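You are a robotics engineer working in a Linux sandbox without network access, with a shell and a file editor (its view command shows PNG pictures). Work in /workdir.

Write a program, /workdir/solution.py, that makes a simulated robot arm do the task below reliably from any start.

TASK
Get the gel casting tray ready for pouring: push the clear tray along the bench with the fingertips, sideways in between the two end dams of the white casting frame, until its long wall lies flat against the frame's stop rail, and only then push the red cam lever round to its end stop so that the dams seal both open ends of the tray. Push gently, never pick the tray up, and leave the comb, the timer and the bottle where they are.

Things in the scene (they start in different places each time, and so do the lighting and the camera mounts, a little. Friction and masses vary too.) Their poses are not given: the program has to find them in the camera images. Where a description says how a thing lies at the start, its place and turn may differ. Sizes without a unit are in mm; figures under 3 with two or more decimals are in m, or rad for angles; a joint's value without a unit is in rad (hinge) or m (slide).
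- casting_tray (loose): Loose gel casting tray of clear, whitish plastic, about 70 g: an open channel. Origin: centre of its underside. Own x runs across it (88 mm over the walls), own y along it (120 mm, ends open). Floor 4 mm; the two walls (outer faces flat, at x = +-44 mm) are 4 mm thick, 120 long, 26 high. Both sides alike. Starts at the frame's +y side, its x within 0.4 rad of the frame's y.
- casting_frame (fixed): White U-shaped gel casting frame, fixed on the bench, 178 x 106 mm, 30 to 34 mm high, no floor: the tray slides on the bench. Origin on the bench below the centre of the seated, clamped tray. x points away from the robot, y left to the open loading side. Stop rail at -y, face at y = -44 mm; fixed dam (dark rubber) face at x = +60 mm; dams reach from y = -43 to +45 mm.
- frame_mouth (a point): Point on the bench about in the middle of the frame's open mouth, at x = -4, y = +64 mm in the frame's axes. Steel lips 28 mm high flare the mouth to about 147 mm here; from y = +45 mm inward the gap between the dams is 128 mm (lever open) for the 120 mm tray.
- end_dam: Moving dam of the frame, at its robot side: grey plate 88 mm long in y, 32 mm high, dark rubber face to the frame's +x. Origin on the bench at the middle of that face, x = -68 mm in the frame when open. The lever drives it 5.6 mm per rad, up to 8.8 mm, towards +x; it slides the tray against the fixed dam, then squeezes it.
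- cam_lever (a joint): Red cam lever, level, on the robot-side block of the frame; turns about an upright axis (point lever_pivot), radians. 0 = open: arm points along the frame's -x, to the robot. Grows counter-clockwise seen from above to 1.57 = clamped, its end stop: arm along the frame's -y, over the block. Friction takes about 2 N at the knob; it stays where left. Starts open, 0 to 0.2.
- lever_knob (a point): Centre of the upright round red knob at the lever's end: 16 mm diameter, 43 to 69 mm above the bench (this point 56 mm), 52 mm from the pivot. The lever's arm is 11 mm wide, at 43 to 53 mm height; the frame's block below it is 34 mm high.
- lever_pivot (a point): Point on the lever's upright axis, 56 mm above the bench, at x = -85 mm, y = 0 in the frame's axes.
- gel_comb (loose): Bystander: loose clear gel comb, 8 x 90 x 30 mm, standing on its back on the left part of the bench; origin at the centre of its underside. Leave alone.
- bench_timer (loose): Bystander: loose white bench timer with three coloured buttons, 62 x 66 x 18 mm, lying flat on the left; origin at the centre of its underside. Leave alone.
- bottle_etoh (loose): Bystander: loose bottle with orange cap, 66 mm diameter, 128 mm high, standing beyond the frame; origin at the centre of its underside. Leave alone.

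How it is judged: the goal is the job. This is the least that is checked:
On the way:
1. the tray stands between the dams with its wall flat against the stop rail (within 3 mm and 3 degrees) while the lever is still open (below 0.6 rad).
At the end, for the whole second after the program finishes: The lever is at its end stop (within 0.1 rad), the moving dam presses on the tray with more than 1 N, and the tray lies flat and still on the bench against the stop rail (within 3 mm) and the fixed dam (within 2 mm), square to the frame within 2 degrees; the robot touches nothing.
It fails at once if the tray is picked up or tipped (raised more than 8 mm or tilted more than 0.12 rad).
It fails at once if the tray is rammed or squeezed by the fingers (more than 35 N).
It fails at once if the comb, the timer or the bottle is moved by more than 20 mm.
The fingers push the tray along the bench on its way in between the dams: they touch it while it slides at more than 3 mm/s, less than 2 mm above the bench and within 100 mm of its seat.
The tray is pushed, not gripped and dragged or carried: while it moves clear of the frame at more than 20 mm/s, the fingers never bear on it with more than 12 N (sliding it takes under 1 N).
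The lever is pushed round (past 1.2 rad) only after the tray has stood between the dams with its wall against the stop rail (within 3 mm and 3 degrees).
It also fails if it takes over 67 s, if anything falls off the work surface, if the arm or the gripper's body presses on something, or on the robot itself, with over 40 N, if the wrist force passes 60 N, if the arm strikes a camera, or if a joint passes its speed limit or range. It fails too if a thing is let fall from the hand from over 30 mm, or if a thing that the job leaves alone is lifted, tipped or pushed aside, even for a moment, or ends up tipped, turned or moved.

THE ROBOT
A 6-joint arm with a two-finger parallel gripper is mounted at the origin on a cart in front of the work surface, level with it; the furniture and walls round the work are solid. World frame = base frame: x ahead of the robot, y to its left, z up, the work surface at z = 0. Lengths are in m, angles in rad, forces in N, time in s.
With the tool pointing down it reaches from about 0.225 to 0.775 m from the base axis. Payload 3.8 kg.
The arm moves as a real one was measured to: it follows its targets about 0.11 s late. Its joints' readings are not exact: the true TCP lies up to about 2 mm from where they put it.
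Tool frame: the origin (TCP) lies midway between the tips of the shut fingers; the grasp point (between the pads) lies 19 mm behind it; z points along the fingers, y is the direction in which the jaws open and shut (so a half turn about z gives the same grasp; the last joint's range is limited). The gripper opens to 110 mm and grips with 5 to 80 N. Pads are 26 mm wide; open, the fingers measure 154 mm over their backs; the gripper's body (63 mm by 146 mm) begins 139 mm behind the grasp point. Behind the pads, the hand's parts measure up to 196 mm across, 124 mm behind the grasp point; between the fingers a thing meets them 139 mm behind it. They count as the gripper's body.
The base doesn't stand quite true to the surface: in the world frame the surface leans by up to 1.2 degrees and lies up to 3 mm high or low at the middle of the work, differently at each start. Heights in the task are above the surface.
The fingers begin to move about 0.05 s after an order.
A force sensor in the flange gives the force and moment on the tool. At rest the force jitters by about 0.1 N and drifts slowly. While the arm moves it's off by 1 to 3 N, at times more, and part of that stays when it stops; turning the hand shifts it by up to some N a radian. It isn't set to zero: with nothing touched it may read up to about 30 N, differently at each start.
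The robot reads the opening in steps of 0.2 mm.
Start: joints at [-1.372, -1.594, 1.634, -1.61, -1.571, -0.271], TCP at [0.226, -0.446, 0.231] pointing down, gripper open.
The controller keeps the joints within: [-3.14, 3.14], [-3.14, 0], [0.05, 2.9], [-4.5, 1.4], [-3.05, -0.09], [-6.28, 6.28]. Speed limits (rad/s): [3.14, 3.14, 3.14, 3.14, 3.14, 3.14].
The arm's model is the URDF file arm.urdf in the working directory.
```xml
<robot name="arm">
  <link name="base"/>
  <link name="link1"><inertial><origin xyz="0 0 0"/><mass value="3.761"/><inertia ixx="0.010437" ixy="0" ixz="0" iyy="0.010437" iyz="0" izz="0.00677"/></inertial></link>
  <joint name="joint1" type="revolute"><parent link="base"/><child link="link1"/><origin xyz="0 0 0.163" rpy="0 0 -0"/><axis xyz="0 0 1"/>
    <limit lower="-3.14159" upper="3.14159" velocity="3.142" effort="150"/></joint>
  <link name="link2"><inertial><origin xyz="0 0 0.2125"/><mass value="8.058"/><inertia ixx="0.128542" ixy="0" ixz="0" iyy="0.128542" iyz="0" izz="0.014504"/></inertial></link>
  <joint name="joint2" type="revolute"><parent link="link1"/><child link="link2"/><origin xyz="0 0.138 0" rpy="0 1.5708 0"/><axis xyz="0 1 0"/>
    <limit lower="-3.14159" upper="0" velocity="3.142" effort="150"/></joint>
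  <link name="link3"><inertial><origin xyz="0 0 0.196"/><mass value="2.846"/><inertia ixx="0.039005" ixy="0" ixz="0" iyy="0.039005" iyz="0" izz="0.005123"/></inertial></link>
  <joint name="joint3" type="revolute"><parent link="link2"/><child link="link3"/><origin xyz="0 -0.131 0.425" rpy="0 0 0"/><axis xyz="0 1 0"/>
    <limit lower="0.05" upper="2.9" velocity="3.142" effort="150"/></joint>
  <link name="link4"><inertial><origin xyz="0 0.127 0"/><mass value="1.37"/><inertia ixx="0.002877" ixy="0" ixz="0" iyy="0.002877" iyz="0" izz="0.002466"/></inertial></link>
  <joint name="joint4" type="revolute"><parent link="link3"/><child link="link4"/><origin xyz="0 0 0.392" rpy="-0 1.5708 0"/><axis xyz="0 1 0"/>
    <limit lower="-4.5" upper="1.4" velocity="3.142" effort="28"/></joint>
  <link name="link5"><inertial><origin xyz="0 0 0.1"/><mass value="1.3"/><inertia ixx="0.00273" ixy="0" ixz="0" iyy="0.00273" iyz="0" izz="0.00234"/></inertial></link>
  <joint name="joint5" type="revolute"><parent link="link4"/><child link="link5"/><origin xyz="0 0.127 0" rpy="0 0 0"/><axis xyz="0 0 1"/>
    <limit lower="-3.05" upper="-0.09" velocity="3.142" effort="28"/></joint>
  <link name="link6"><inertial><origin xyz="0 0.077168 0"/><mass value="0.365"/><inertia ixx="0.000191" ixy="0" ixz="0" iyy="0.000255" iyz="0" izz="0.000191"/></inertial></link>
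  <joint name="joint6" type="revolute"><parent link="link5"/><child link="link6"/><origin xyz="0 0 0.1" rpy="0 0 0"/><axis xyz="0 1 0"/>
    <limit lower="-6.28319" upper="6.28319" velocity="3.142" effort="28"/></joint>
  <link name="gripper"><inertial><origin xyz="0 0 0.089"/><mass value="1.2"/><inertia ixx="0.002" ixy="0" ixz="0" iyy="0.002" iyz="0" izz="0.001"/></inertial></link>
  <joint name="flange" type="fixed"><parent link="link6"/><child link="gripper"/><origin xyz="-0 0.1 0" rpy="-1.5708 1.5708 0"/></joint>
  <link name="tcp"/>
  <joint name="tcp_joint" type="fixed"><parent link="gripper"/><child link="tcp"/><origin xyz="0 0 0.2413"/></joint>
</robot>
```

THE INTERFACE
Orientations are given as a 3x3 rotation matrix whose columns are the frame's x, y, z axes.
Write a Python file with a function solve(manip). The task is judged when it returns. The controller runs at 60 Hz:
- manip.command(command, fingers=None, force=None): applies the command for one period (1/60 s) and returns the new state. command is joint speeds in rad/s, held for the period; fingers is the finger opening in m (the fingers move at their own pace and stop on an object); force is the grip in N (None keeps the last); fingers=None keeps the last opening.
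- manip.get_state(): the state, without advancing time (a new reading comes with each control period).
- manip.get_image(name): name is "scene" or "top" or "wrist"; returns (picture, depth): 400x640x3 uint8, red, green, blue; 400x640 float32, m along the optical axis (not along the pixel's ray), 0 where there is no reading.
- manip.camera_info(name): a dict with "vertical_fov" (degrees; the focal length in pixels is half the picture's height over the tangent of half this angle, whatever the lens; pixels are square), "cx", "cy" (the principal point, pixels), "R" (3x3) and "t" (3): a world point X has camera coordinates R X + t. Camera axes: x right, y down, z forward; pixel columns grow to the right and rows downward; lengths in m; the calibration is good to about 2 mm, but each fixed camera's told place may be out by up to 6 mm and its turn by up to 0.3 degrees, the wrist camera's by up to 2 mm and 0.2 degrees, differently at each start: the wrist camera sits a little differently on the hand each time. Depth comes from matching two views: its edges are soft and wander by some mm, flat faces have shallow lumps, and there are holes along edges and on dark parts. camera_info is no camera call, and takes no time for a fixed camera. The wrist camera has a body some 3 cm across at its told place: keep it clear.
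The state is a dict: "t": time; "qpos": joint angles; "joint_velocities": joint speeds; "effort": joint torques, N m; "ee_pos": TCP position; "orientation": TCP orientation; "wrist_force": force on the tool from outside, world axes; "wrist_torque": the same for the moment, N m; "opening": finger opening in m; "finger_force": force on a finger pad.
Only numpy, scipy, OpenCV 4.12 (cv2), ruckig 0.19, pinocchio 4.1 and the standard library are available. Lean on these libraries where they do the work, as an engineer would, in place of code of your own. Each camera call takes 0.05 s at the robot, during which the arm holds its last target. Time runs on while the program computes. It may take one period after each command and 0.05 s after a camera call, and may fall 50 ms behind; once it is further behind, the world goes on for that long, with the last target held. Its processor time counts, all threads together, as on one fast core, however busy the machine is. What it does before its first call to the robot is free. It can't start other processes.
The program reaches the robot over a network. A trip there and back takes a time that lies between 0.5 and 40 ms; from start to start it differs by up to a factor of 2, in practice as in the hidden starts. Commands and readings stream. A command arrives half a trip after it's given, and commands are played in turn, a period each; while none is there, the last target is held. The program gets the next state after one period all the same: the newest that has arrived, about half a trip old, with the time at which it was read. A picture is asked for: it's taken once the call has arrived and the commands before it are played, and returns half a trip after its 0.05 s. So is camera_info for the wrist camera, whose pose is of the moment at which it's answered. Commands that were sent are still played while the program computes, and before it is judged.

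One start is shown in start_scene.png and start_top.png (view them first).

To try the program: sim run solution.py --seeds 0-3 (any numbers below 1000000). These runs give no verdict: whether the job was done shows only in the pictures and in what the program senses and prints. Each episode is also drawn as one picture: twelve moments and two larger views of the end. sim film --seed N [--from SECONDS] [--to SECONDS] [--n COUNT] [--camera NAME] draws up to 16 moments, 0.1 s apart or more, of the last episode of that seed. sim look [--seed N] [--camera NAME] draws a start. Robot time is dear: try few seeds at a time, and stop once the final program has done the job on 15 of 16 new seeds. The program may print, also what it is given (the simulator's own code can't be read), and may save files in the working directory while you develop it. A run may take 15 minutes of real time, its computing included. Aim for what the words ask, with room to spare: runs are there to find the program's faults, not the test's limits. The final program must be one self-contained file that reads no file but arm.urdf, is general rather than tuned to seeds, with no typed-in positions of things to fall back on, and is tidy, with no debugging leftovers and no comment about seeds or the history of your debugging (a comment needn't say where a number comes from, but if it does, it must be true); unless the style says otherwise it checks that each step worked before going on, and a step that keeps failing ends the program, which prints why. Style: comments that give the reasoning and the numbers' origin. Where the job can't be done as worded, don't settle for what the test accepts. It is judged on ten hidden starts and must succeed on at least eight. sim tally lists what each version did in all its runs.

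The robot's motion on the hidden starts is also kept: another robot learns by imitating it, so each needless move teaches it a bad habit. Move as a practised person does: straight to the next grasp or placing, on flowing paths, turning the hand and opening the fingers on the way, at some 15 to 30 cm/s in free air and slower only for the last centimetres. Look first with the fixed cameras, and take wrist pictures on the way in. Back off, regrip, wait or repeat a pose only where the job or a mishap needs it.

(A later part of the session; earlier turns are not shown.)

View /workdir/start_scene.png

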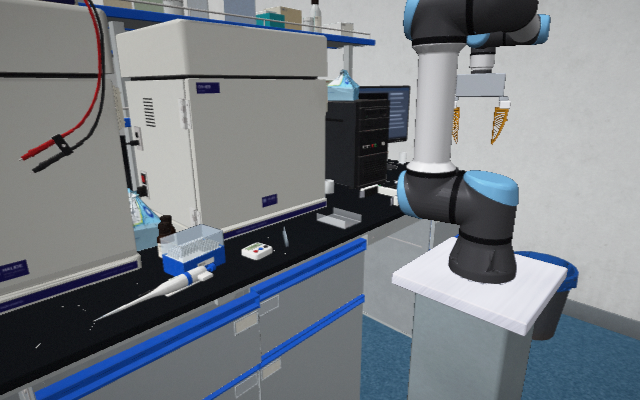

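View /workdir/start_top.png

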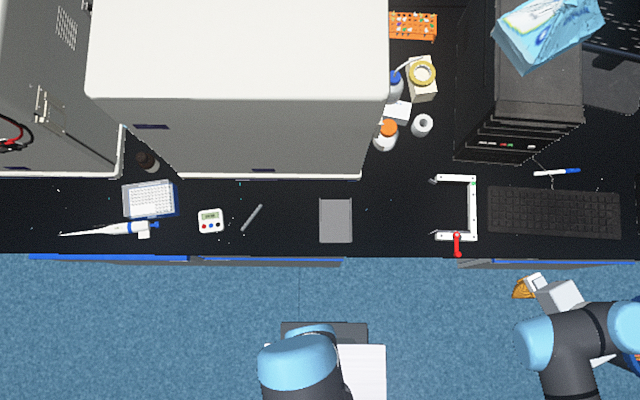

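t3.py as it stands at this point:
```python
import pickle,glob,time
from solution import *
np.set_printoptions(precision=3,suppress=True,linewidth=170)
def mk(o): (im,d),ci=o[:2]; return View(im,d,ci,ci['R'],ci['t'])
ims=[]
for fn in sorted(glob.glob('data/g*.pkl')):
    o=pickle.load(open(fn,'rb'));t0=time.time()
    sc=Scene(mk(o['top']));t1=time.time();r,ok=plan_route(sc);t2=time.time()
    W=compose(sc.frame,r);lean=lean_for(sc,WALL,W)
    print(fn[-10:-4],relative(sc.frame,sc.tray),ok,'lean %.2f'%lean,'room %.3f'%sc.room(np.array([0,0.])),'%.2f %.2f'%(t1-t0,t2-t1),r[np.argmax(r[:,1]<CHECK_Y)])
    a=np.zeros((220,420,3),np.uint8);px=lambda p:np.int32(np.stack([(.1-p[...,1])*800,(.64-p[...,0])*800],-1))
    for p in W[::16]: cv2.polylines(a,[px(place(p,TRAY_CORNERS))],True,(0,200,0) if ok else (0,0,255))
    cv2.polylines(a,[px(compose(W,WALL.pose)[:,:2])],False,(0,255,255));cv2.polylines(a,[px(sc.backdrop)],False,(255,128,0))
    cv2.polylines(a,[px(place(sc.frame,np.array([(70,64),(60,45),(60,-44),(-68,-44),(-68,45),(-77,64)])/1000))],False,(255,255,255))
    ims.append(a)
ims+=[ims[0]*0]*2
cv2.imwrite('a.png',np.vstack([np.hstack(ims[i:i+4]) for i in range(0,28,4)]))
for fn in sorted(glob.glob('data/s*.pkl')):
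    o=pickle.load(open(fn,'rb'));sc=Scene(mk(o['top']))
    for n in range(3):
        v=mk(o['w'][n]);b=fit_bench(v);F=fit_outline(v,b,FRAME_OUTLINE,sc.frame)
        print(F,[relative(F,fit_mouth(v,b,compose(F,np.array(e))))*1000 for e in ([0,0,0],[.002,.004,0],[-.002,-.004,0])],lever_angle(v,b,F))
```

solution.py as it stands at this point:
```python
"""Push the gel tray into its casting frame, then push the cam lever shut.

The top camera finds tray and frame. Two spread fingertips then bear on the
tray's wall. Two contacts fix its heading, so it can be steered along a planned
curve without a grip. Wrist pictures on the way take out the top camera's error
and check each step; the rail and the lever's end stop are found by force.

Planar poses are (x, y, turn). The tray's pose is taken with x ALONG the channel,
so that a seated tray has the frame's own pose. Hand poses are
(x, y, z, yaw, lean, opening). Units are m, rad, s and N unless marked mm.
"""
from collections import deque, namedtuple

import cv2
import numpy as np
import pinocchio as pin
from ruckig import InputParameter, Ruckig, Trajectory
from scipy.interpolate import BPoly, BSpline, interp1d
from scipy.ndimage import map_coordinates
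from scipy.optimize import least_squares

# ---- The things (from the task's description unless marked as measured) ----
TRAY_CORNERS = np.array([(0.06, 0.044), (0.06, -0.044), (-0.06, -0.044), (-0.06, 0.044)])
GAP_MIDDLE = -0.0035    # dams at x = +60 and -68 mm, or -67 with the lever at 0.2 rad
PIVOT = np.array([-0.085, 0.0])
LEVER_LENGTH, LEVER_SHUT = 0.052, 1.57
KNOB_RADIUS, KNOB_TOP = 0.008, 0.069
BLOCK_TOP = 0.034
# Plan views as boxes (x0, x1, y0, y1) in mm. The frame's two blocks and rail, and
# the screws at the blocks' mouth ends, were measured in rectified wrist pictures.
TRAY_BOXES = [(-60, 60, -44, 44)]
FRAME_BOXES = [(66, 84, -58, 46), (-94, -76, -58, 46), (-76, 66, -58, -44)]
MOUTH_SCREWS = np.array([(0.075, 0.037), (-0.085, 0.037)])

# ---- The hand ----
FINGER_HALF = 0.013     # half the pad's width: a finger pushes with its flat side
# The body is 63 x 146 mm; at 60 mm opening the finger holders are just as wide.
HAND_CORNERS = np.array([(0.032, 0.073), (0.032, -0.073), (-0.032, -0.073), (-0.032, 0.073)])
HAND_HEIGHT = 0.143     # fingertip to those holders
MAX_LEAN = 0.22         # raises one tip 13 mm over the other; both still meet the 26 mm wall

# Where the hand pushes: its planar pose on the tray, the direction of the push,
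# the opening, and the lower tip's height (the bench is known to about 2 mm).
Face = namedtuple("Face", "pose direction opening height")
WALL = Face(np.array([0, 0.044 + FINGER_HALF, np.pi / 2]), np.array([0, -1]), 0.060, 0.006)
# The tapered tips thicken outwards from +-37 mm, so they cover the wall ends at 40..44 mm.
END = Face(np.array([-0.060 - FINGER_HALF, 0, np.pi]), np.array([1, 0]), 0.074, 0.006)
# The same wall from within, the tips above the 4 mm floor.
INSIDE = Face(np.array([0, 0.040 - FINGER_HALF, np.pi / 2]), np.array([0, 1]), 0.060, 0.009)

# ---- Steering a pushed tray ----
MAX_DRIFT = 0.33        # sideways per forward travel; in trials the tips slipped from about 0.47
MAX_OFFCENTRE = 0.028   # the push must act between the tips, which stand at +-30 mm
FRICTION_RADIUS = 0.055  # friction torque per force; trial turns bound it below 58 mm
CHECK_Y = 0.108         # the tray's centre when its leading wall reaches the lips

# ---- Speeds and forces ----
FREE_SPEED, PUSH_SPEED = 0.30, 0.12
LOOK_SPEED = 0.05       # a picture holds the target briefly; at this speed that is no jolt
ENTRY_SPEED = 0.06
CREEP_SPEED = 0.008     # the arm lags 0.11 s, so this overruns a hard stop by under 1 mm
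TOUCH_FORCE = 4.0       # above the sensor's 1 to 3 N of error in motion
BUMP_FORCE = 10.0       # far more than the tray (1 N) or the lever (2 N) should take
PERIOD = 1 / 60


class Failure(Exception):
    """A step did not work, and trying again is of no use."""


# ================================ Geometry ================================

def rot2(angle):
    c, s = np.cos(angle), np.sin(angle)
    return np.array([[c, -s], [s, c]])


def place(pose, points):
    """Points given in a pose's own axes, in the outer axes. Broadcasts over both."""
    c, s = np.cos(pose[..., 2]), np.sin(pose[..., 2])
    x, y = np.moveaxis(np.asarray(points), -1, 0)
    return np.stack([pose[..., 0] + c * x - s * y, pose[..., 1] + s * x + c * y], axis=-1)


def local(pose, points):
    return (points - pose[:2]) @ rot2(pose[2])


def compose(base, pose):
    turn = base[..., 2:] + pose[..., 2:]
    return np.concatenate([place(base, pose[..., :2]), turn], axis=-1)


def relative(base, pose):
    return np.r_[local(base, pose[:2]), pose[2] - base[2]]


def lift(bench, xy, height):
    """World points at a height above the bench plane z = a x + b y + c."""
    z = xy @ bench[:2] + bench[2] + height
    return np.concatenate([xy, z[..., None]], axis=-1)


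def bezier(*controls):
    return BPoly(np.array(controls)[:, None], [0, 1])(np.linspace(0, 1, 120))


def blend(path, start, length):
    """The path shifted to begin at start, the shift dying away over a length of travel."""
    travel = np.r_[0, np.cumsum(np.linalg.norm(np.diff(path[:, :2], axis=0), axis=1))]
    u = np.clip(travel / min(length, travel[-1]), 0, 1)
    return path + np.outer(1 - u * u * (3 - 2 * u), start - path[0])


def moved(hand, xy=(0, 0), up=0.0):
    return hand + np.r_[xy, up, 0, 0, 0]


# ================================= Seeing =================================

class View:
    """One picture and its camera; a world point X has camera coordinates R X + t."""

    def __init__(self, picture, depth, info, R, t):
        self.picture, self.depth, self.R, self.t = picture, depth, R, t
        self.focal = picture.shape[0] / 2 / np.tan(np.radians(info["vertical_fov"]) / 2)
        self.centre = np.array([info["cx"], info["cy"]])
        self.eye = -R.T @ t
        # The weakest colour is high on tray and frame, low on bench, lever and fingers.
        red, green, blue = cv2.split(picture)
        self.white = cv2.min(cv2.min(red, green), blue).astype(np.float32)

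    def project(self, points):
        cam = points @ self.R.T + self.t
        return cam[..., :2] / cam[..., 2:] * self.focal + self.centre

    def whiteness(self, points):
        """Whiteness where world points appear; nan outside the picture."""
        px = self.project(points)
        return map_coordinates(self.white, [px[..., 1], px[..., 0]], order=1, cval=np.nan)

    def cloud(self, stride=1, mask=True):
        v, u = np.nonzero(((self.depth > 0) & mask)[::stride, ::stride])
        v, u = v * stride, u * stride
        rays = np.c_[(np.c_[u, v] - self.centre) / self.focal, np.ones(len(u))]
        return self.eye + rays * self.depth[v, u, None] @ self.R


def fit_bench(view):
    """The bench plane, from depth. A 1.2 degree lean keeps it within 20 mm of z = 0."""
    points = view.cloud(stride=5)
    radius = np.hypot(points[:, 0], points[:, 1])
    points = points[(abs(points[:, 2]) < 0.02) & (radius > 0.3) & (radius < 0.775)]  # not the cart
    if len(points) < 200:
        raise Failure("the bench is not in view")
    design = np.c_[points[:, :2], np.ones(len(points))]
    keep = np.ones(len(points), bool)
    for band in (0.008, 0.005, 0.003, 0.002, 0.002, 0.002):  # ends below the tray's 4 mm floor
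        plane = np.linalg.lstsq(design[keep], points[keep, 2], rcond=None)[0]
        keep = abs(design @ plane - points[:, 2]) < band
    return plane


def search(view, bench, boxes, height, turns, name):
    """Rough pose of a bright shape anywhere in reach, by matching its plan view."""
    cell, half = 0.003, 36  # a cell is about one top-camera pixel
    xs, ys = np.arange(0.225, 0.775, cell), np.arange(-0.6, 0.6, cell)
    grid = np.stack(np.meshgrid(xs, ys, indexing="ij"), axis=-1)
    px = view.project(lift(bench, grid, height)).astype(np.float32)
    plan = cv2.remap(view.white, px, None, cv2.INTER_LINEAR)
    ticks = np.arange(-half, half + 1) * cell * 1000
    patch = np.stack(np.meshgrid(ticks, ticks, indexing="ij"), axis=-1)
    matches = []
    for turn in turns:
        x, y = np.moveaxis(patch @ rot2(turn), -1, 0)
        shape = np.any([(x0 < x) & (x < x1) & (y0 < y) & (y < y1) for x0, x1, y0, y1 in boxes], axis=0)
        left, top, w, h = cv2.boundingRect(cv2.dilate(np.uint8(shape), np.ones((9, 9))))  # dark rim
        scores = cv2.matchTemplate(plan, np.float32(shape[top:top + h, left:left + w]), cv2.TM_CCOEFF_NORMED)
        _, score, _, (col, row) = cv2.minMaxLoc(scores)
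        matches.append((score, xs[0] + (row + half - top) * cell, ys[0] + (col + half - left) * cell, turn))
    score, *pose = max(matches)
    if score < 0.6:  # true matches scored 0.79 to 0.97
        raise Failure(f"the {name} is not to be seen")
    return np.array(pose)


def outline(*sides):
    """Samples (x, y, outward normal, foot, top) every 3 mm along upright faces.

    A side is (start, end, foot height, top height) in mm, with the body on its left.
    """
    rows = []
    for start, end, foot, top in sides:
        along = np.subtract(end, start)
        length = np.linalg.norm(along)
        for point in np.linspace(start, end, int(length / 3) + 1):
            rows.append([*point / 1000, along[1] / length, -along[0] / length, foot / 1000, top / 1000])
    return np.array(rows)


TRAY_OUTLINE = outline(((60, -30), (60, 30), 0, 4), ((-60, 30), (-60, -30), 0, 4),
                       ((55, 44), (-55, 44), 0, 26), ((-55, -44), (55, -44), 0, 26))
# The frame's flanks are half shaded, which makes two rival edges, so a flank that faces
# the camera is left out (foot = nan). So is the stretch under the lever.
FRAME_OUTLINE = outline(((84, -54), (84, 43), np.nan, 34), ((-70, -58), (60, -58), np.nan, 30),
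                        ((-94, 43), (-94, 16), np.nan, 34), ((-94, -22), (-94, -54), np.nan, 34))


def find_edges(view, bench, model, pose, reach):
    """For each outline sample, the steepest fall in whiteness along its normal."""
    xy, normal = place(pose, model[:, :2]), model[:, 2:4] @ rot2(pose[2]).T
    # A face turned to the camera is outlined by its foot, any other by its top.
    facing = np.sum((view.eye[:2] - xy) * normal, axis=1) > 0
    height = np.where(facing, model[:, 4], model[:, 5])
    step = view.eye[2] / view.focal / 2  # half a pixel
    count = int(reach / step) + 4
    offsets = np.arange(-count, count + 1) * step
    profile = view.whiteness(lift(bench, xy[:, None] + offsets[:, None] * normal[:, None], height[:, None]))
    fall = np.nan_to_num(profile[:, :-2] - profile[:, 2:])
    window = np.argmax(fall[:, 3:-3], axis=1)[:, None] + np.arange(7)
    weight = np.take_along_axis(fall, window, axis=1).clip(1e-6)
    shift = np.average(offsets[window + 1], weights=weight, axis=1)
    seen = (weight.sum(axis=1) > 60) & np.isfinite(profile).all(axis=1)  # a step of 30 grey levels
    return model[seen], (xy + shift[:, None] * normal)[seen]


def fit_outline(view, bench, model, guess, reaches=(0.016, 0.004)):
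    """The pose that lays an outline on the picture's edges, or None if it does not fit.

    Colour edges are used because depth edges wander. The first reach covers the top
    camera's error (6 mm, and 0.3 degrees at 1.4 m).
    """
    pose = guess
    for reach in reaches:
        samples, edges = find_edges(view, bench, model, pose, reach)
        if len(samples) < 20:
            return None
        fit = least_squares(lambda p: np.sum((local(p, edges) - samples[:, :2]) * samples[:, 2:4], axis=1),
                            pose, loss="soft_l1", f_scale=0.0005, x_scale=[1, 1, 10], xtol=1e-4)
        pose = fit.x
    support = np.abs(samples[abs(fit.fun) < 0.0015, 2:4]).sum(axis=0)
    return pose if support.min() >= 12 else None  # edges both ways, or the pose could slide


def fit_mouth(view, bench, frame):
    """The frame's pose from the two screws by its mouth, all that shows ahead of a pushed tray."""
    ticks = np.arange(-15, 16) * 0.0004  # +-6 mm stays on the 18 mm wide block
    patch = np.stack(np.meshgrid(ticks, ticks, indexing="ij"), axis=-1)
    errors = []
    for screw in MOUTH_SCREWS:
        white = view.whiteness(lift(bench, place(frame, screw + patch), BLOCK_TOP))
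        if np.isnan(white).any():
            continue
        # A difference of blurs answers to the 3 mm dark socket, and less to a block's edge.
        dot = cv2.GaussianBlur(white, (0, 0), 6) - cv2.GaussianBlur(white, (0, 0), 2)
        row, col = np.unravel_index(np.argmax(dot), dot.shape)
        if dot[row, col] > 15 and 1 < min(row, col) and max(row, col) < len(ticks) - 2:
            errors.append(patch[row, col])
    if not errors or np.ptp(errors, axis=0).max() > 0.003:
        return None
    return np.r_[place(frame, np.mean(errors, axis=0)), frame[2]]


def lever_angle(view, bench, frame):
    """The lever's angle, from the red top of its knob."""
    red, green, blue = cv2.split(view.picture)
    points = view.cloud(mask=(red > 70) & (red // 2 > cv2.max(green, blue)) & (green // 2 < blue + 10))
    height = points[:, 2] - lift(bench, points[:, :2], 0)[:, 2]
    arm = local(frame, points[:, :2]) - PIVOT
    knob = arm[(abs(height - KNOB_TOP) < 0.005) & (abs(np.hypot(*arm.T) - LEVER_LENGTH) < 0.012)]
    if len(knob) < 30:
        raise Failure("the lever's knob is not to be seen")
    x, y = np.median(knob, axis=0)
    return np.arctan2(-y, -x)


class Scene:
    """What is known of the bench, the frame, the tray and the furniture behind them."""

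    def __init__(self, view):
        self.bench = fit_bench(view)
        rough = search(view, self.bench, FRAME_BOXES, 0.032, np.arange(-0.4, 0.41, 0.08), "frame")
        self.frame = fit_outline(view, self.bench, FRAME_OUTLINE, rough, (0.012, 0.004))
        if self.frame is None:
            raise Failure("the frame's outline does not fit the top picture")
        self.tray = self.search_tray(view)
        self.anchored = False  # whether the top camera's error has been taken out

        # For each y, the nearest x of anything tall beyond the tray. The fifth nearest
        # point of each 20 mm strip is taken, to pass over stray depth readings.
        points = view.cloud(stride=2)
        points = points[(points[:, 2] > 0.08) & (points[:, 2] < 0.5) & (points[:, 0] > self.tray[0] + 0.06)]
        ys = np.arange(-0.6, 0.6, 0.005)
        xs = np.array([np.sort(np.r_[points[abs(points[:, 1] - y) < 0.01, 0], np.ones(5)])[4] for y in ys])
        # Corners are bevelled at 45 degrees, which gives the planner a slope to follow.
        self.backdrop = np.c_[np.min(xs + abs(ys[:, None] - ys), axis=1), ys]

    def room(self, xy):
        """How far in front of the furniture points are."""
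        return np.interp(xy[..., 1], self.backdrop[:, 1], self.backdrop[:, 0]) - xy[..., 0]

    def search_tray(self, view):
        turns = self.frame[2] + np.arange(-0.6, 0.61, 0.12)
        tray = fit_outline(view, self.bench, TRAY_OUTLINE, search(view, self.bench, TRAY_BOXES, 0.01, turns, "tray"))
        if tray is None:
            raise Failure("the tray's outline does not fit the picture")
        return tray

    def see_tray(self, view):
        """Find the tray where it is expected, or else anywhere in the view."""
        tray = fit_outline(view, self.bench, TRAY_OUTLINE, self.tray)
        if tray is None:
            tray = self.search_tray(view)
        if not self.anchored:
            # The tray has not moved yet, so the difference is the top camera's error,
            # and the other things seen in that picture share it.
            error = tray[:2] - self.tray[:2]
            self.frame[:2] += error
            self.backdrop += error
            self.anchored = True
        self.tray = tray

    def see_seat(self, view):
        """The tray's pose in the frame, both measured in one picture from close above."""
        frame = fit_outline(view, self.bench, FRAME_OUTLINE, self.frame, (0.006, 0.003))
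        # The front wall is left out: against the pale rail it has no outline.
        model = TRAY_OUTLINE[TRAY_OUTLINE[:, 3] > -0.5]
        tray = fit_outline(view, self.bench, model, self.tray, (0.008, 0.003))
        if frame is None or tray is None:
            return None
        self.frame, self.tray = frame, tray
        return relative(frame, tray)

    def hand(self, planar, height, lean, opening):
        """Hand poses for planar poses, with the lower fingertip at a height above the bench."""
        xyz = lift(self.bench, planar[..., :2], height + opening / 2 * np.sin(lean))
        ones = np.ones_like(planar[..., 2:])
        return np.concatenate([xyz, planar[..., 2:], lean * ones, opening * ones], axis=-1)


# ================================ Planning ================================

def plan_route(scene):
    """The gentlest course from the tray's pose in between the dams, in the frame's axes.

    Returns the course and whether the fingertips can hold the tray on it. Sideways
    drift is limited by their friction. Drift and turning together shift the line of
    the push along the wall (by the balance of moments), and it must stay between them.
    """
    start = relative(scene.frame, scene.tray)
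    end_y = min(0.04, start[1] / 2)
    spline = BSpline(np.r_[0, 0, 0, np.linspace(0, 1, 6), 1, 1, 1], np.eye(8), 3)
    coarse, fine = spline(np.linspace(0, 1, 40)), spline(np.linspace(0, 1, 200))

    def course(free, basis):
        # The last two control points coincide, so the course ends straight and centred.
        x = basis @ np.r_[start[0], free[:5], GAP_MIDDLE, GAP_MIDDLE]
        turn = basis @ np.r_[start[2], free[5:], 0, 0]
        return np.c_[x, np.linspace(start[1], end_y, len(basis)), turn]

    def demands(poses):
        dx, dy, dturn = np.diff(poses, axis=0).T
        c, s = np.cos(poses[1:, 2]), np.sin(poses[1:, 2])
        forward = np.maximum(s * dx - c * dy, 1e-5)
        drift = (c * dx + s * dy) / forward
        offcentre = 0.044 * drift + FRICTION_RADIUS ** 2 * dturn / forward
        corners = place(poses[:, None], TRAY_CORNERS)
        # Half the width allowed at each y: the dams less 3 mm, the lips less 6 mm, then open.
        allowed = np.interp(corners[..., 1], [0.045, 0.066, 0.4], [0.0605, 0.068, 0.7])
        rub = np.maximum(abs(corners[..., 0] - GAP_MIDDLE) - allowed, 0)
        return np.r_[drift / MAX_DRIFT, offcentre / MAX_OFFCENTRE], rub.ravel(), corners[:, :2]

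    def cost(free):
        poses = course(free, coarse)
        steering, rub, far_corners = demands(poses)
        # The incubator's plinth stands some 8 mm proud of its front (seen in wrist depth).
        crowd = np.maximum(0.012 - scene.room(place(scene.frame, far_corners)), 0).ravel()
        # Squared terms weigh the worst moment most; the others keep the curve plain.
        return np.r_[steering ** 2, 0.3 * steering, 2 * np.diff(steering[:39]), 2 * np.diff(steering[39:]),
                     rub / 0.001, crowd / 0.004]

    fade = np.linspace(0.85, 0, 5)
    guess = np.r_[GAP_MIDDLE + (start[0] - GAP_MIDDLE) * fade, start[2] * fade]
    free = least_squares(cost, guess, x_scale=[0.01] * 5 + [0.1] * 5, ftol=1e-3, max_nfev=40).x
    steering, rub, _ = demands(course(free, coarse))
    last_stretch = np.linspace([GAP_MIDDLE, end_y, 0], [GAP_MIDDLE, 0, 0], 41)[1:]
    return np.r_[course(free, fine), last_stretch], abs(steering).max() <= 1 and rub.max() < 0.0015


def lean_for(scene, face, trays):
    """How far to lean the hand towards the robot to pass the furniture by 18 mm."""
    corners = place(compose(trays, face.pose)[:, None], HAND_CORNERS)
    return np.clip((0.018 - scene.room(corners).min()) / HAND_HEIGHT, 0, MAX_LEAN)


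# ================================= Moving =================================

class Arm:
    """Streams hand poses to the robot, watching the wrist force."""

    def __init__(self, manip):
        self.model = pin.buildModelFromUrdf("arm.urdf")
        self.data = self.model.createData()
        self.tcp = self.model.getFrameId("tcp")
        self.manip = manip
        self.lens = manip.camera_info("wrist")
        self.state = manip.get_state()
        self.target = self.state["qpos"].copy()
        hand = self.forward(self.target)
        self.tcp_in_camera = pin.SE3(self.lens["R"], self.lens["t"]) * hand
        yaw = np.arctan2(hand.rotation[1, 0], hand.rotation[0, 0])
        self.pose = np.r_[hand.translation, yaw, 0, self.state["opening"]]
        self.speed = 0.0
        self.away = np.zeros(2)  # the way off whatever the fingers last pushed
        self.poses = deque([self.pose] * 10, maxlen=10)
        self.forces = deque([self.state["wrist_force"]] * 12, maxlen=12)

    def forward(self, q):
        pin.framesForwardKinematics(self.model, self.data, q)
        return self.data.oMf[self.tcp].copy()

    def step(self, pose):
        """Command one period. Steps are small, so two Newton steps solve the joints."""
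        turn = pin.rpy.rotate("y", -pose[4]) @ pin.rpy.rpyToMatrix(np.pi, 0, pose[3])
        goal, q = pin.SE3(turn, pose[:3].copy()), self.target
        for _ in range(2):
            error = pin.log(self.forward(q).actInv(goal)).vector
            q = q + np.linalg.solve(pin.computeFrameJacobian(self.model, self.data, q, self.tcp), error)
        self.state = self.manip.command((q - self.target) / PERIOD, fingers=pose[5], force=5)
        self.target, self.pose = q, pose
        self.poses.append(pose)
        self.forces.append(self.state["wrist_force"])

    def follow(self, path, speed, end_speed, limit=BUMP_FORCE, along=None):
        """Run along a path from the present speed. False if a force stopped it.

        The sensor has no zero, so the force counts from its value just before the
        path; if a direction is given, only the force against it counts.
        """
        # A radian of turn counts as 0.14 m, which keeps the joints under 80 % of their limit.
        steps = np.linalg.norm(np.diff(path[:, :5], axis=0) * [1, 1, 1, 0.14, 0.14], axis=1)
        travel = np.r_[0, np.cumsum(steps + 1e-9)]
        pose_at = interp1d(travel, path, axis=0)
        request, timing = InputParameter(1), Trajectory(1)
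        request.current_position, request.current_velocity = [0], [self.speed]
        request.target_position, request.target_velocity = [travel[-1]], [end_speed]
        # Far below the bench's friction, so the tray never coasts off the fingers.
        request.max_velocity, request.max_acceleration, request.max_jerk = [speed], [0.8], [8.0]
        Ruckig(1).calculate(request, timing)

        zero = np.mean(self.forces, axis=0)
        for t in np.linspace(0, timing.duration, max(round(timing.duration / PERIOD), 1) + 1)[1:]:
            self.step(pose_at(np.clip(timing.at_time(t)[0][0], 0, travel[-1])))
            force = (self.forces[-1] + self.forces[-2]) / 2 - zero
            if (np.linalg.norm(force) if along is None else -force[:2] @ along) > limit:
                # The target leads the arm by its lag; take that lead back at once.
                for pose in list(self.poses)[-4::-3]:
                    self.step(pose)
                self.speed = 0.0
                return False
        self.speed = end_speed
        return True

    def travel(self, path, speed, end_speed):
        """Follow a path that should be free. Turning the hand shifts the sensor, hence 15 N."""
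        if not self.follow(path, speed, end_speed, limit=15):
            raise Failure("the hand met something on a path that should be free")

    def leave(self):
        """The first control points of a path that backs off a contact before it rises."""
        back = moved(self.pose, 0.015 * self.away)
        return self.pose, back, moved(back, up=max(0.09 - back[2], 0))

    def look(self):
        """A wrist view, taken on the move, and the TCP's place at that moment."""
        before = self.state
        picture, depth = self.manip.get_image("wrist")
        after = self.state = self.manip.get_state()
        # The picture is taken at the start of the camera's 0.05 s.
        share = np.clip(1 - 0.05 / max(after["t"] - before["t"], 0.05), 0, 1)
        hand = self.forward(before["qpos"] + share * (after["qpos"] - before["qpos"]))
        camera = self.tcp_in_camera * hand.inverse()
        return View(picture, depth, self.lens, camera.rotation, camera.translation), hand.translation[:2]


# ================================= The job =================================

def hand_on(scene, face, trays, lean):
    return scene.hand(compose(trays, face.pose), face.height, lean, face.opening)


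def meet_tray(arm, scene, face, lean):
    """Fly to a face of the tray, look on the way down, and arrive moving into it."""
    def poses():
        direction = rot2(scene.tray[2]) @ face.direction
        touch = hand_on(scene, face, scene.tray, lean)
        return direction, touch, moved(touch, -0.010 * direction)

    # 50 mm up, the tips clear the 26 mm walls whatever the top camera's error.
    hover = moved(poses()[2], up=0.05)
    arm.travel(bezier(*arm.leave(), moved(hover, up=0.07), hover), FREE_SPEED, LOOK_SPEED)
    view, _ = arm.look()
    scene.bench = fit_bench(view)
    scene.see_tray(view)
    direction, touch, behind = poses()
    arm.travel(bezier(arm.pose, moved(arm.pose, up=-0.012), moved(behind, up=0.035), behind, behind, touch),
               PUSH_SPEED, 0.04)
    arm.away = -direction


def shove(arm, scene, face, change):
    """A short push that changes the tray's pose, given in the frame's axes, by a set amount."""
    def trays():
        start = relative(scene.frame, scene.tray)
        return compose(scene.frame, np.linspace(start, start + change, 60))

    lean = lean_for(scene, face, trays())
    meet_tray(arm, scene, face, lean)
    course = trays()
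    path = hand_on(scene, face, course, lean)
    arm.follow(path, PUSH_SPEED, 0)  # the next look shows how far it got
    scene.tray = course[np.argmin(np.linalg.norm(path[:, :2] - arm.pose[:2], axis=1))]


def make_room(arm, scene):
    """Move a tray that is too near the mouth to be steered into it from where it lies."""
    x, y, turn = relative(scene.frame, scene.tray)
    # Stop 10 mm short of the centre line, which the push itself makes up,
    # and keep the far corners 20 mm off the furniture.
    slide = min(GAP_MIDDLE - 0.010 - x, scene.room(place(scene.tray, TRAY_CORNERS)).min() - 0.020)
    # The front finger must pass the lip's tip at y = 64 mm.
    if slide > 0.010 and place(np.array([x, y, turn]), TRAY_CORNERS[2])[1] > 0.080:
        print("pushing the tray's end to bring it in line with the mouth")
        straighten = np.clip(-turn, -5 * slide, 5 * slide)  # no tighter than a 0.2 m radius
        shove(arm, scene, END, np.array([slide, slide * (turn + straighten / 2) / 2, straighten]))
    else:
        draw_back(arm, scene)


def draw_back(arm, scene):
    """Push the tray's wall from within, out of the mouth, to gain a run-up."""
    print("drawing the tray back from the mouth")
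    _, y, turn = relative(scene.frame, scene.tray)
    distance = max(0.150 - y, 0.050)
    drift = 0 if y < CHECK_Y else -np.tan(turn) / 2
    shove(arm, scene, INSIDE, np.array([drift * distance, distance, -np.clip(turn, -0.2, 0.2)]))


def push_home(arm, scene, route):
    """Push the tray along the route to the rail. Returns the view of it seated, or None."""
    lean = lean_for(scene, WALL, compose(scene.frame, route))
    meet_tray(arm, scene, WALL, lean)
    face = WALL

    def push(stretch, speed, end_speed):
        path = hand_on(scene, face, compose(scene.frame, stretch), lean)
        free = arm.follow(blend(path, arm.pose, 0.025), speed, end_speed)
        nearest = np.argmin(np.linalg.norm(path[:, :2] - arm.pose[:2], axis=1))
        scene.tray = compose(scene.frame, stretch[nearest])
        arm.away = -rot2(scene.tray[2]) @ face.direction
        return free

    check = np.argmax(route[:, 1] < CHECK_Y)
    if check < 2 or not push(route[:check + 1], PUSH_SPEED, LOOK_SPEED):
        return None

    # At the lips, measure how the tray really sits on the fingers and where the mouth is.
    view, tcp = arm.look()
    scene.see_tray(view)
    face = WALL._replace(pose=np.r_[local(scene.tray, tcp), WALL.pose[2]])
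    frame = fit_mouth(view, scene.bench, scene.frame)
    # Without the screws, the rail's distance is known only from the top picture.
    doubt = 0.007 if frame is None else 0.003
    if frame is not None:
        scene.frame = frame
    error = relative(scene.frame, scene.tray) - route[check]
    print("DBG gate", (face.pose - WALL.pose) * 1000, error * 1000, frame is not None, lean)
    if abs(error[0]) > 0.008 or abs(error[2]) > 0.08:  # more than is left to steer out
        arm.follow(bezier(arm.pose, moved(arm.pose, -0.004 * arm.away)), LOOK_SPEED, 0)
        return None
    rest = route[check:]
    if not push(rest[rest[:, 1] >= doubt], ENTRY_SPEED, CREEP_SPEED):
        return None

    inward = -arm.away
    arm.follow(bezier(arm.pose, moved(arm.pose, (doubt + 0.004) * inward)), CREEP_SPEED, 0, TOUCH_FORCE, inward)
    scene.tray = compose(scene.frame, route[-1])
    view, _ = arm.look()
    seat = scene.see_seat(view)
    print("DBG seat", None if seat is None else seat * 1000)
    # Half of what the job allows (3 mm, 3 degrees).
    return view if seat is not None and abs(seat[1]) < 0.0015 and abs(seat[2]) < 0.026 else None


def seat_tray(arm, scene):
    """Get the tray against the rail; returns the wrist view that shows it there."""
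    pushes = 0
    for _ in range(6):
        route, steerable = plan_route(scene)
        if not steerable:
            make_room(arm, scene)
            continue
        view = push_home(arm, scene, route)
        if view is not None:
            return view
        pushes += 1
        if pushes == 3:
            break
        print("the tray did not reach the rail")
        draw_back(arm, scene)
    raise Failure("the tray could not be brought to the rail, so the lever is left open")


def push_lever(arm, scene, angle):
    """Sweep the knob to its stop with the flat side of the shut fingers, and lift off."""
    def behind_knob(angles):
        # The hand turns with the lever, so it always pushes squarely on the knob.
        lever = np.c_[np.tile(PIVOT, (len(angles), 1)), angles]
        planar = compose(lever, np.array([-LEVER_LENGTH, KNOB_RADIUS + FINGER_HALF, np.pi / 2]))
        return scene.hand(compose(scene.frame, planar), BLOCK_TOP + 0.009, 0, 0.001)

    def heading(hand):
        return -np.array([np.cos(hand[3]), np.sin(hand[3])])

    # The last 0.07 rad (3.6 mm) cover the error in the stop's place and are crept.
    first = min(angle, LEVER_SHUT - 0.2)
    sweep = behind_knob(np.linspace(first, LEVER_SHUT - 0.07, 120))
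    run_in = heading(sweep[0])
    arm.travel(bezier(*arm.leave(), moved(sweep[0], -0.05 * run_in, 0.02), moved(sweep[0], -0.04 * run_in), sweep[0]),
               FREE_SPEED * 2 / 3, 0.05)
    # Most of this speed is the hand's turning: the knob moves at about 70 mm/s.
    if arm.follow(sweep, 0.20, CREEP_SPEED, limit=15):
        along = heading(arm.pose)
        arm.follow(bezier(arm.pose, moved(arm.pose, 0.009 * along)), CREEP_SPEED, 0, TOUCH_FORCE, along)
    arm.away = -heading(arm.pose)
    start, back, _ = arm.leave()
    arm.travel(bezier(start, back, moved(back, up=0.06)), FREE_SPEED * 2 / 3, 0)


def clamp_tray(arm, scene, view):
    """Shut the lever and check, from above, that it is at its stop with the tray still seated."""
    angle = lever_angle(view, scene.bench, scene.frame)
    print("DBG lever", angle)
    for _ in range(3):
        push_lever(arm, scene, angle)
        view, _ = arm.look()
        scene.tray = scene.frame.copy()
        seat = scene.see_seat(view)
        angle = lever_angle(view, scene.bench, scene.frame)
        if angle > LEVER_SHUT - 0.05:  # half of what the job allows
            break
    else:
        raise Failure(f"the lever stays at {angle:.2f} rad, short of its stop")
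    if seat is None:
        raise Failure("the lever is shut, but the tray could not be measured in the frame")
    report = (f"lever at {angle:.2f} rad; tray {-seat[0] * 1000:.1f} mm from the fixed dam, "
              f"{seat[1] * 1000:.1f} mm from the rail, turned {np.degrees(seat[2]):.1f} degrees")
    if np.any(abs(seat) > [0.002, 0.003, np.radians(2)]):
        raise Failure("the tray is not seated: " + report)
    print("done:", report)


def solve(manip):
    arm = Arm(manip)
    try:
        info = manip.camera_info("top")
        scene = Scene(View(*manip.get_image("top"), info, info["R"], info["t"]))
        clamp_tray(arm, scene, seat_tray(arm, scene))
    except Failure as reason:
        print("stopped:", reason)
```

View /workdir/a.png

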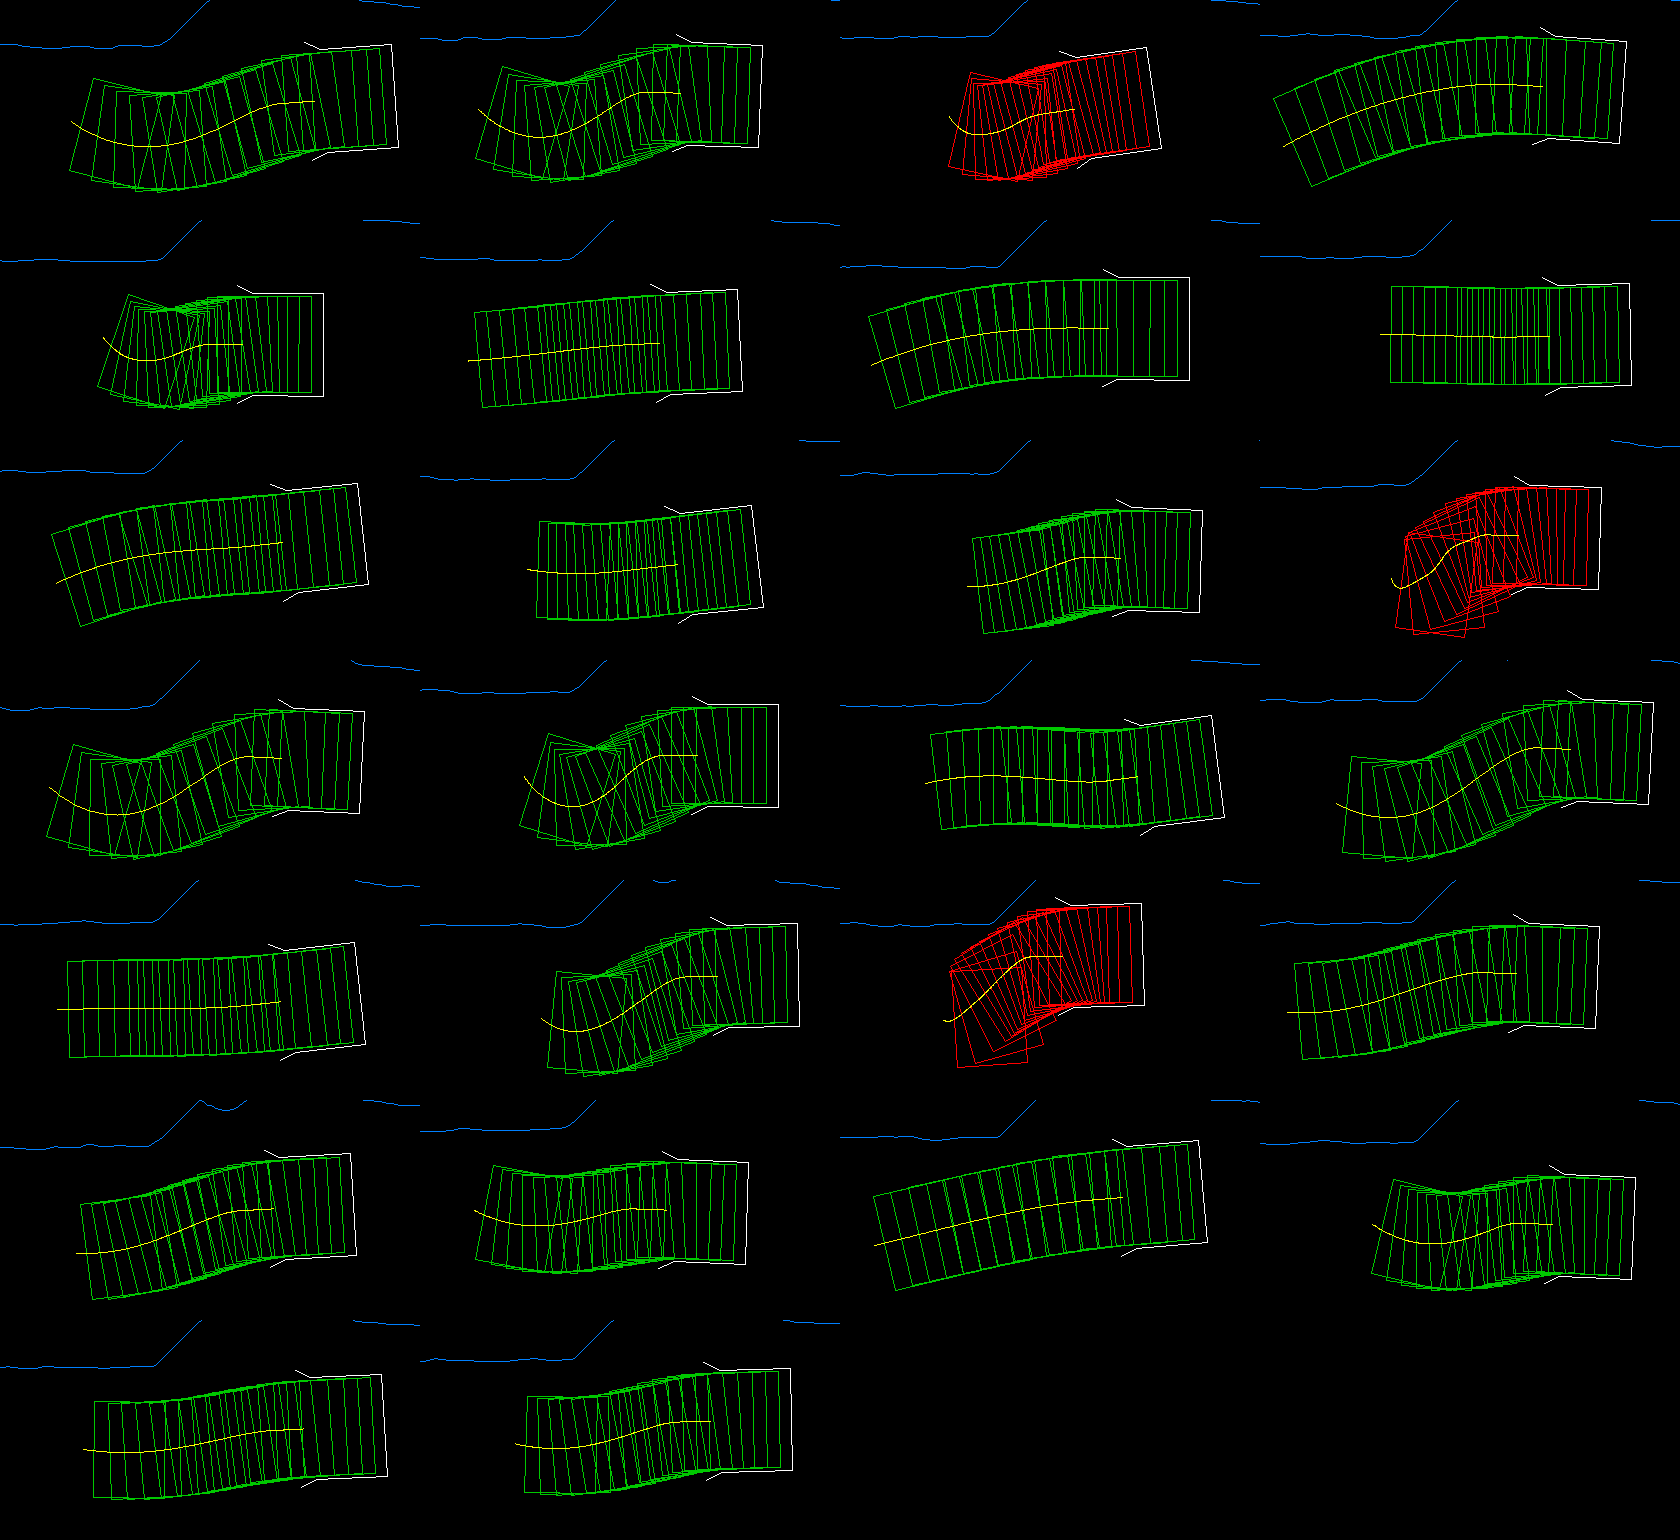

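```bash
cd /workdir; python - <<'E'
s=open('solution.py').read()
a=s.index("    ticks = np.arange(-15, 16) * 0.0004");b=s.index("    if not errors or")
s=s[:a]+'''    ticks = np.arange(-32, 33) * 0.0004
    patch = np.stack(np.meshgrid(ticks, ticks, indexing="ij"), axis=-1)
    # The top picture gives the frame better across the mouth than along it.
    window = (abs(patch) < [0.005, 0.008]).all(axis=-1)
    errors = []
    for screw in MOUTH_SCREWS:
        white = np.nan_to_num(view.whiteness(lift(bench, place(frame, screw + patch), BLOCK_TOP)))
        # The black-hat filter answers to the small dark socket but not to the block's edges.
        dot = cv2.morphologyEx(white, cv2.MORPH_BLACKHAT, cv2.getStructuringElement(cv2.MORPH_ELLIPSE, (13, 13)))
        dot = cv2.GaussianBlur(dot, (0, 0), 2) * window
        if dot.max() > 25:
            errors.append(patch[np.unravel_index(np.argmax(dot), dot.shape)])
        print("DBG dot", dot.max(), errors)
'''+s[b:]
a=s.index("        # Half the width allowed");b=s.index("    def cost(free)")
s=s[:a]+'''        # Corners keep 3.5 mm from the dams and 7.5 mm from the lips' tips ...
        allowed = np.interp(corners[..., 1], [0.045, 0.066, 0.4], [0.0605, 0.066, 0.7])
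        corner_rub = abs(corners[..., 0] - GAP_MIDDLE) - allowed
        # ... and so do the tray's ends, where they cross those two lines while still turned.
        lines, widths = np.array([0.045, 0.064]), np.array([0.0605, 0.066])
        x, y, turn = poses.T[..., None]
        span = abs(x - GAP_MIDDLE + (y - lines) * np.tan(turn)) + 0.060 / np.cos(turn)
        end_rub = (span - widths) * np.clip((lines + 0.044 - y) / 0.010, 0, 1)
        rub = np.c_[corner_rub, end_rub].clip(0).ravel()
        return np.r_[drift / MAX_DRIFT, offcentre / MAX_OFFCENTRE], rub, corners[:, :2]

'''+s[b:]
s=s.replace("MAX_OFFCENTRE = 0.028   # the push must act between the tips, which stand at +-30 mm","MAX_OFFCENTRE = 0.034   # the push must act within the tips, which bear from 30 mm outwards")
s=s.replace("CHECK_Y = 0.108         # the tray's centre when its leading wall reaches the lips","LIPS_Y = 0.064          # where the mouth begins")
s=s.replace("check = np.argmax(route[:, 1] < CHECK_Y)","check = np.argmax(place(route[:, None], TRAY_CORNERS)[..., 1].min(axis=1) < LIPS_Y)")
s=s.replace("drift = 0 if y < CHECK_Y else","drift = 0 if y < LIPS_Y + 0.044 else")
s=s.replace("    last_stretch =","    print('DBG plan', abs(steering[:39]).max(), abs(steering[39:]).max(), rub.max())\n    last_stretch =")
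open('solution.py','w').write(s)
E
sed -i 's/r\[:,1\]<CHECK_Y/r[:,1]<.108/' t3.py; OMP_NUM_THREADS=1 python t3.py
```

```text
DBG plan 0.22941446981851524 0.3917757613287867 2.7697082786670767e-05
159978 [-0.026  0.308 -0.325] True lean 0.03 room 0.582 0.19 0.05 [-0.012  0.107  0.167]
DBG plan 0.42491626612721917 0.594878884470094 0.00015238050967782135
160082 [-0.048  0.252 -0.252] True lean 0.04 room 0.591 0.15 0.07 [-0.016  0.107  0.266]
DBG plan 0.6404853369083864 1.0363268833963908 0.0003666404042456106
160305 [-0.011  0.16  -0.374] False lean 0.00 room 0.594 0.18 0.06 [-0.01   0.108  0.018]
DBG plan 0.08146545319960181 0.13126328126396697 3.151640173178205e-06
163129 [-0.074  0.324  0.467] True lean 0.16 room 0.597 0.13 0.05 [-0.007  0.107  0.078]
DBG plan 0.4291975726427524 0.7663103256484458 0.00012301507867462647
169361 [-0.013  0.178 -0.317] True lean 0.02 room 0.588 0.14 0.04 [-0.012  0.108  0.086]
DBG plan 0.03519812304784355 0.04164840198315107 0.0
169585 [-0.012  0.24   0.045] True lean 0.00 room 0.590 0.15 0.02 [-0.005  0.107  0.033]
DBG plan 0.052775141567671054 0.12581505858559974 0.0
398290 [-0.035  0.298  0.295] True lean 0.08 room 0.580 0.17 0.03 [-0.004  0.107  0.034]
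DBG plan 0.027316679874623478 0.030849947754489133 0.0
398465 [ 0.002  0.211 -0.035] True lean 0.00 room 0.592 0.15 0.03 [-0.002  0.107 -0.025]
DBG plan 0.04868407562737296 0.16519046356138722 0.0
398467 [-0.012  0.288  0.198] True lean 0.00 room 0.602 0.14 0.03 [-0.002  0.107 -0.018]
DBG plan 0.03532826726241357 0.15247267272786377 1.3492816331589497e-06
398496 [ 0.003  0.187 -0.146] True lean 0.00 room 0.589 0.16 0.04 [-0.003  0.108 -0.025]
DBG plan 0.27649666188311617 0.30761380613786765 6.311838352396348e-05
405774 [-0.037  0.19   0.149] True lean 0.00 room 0.597 0.16 0.05 [-0.014  0.108  0.196]
DBG plan 2.167479661180926 2.8965952874748853 0.0053944515177350855
405873 [-0.068  0.158 -0.108] False lean 0.02 room 0.581 0.16 0.06 [-0.02   0.108  0.433]
DBG plan 0.3978469925831934 0.5462356359017011 0.0001385502178738937
405914 [-0.067  0.289 -0.228] True lean 0.00 room 0.579 0.16 0.06 [-0.016  0.107  0.261]
DBG plan 0.5329688206781915 0.8462864559165728 0.00041046710036723056
405939 [-0.048  0.219 -0.299] True lean 0.00 room 0.598 0.15 0.04 [-0.02   0.108  0.351]
DBG plan 0.11837401421651911 0.17990961380074527 1.2743628392125617e-06
412382 [ 0.022  0.264 -0.024] True lean 0.02 room 0.583 0.17 0.07 [ 0.001  0.107 -0.101]
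DBG plan 0.38317374524383335 0.49326157106129753 0.0001443733377796535
413132 [-0.088  0.289 -0.044] True lean 0.00 room 0.589 0.17 0.07 [-0.015  0.108  0.262]
DBG plan 0.03552794628275737 0.04961712333072377 0.0
414061 [ 0.012  0.277 -0.088] True lean 0.00 room 0.588 0.15 0.03 [-0.002  0.107 -0.036]
DBG plan 0.5277916433242248 0.6916851689187881 0.00029387399810626197
414475 [-0.058  0.221 -0.11 ] True lean 0.00 room 0.583 0.15 0.10 [-0.019  0.107  0.33 ]
DBG plan 2.9830878777694423 3.4816266516823196 0.01090600783941946
418983 [-0.078  0.15   0.039] False lean 0.22 room 0.582 0.20 0.07 [-0.019  0.108  0.447]
DBG plan 0.1821415563211601 0.2218569813408126 1.0898634095833637e-05
420182 [-0.056  0.284  0.118] True lean 0.12 room 0.586 0.16 0.10 [-0.01   0.107  0.15 ]
DBG plan 0.19298969753244263 0.24203486344800007 1.627118704340483e-05
421596 [-0.041  0.249  0.071] True lean 0.00 room 0.581 0.15 0.06 [-0.011  0.107  0.153]
DBG plan 0.20469885347624736 0.3373305707008744 1.111753128978099e-05
422636 [-0.021  0.241 -0.154] True lean 0.00 room 0.602 0.17 0.05 [-0.011  0.108  0.138]
DBG plan 0.04035869730039455 0.061594626489207 0.0
425327 [-0.03   0.315  0.148] True lean 0.00 room 0.591 0.16 0.03 [-0.005  0.108  0.043]
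DBG plan 0.2805245544310043 0.4424023642038981 6.009445472501124e-05
425933 [-0.024  0.226 -0.191] True lean 0.00 room 0.588 0.12 0.08 [-0.013  0.107  0.168]
DBG plan 0.09152820514966437 0.18144932973329128 0.0
427677 [-0.019  0.276 -0.062] True lean 0.00 room 0.580 0.16 0.03 [-0.007  0.108  0.074]
DBG plan 0.18778056728168965 0.27122078737831834 0.0
429010 [-0.029  0.244 -0.045] True lean 0.00 room 0.588 0.16 0.07 [-0.011  0.108  0.138]
DBG dot 65.06427 [array([0.001, 0.   ])]
DBG dot 71.524155 [array([0.001, 0.   ]), array([0., 0.])]
DBG dot 65.06427 [array([-0.001, -0.004])]
DBG dot 71.524155 [array([-0.001, -0.004]), array([-0.002, -0.004])]
DBG dot 65.06427 [array([0.003, 0.004])]
DBG dot 71.524155 [array([0.003, 0.004]), array([0.002, 0.004])]
[ 0.517 -0.281 -0.037] [array([0.8, 0.2, 0. ]), array([0.8, 0.2, 0. ]), array([0.8, 0.2, 0. ])] 0.04637114819827482
DBG dot 81.654495 [array([0.002, 0.   ])]
DBG dot 86.17613 [array([0.002, 0.   ]), array([0., 0.])]
DBG dot 81.654495 [array([-0.   , -0.004])]
DBG dot 86.17613 [array([-0.   , -0.004]), array([-0.002, -0.004])]
DBG dot 81.654495 [array([0.004, 0.004])]
DBG dot 86.17613 [array([0.004, 0.004]), array([0.002, 0.004])]
[ 0.517 -0.281 -0.037] [array([ 1., -0.,  0.]), array([1., 0., 0.]), array([ 1., -0.,  0.])] 0.05295225748078464
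DBG dot 84.61862 [array([0.002, 0.   ])]
DBG dot 82.73975 [array([0.002, 0.   ]), array([0.001, 0.   ])]
DBG dot 84.61862 [array([ 0.   , -0.004])]
DBG dot 82.73975 [array([ 0.   , -0.004]), array([-0.001, -0.004])]
DBG dot 84.61862 [array([0.004, 0.004])]
DBG dot 82.73975 [array([0.004, 0.004]), array([0.003, 0.004])]
[ 0.517 -0.281 -0.037] [array([1.4, 0.4, 0. ]), array([1.4, 0.4, 0. ]), array([1.4, 0.4, 0. ])] 0.06211605888895704
DBG dot 54.606396 [array([0.001, 0.001])]
DBG dot 54.167133 [array([0.001, 0.001]), array([0.   , 0.001])]
DBG dot 54.606396 [array([-0.001, -0.003])]
DBG dot 54.167133 [array([-0.001, -0.003]), array([-0.002, -0.003])]
DBG dot 54.606396 [array([0.003, 0.005])]
DBG dot 54.167133 [array([0.003, 0.005]), array([0.002, 0.005])]
[ 0.519 -0.254  0.154] [array([0.6, 0.8, 0. ]), array([0.6, 0.8, 0. ]), array([0.6, 0.8, 0. ])] 0.10271896320889128
DBG dot 67.62109 [array([0.002, 0.   ])]
DBG dot 63.376892 [array([0.002, 0.   ]), array([0., 0.])]
DBG dot 67.62109 [array([-0.   , -0.004])]
DBG dot 63.376892 [array([-0.   , -0.004]), array([-0.002, -0.004])]
DBG dot 67.62109 [array([0.004, 0.004])]
DBG dot 63.376892 [array([0.004, 0.004]), array([0.002, 0.004])]
[ 0.519 -0.255  0.154] [array([0.8, 0.4, 0. ]), array([0.8, 0.4, 0. ]), array([0.8, 0.4, 0. ])] 0.09119649786641178
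DBG dot 73.73398 [array([0.002, 0.001])]
DBG dot 64.11882 [array([0.002, 0.001]), array([0.001, 0.001])]
DBG dot 73.73398 [array([ 0.   , -0.003])]
DBG dot 64.11882 [array([ 0.   , -0.003]), array([-0.001, -0.003])]
DBG dot 73.73398 [array([0.004, 0.005])]
DBG dot 64.11882 [array([0.004, 0.005]), array([0.003, 0.005])]
[ 0.518 -0.255  0.154] [array([1.4, 1.2, 0. ]), array([1.4, 1.2, 0. ]), array([1.4, 1.2, 0. ])] 0.10677383771812934
```

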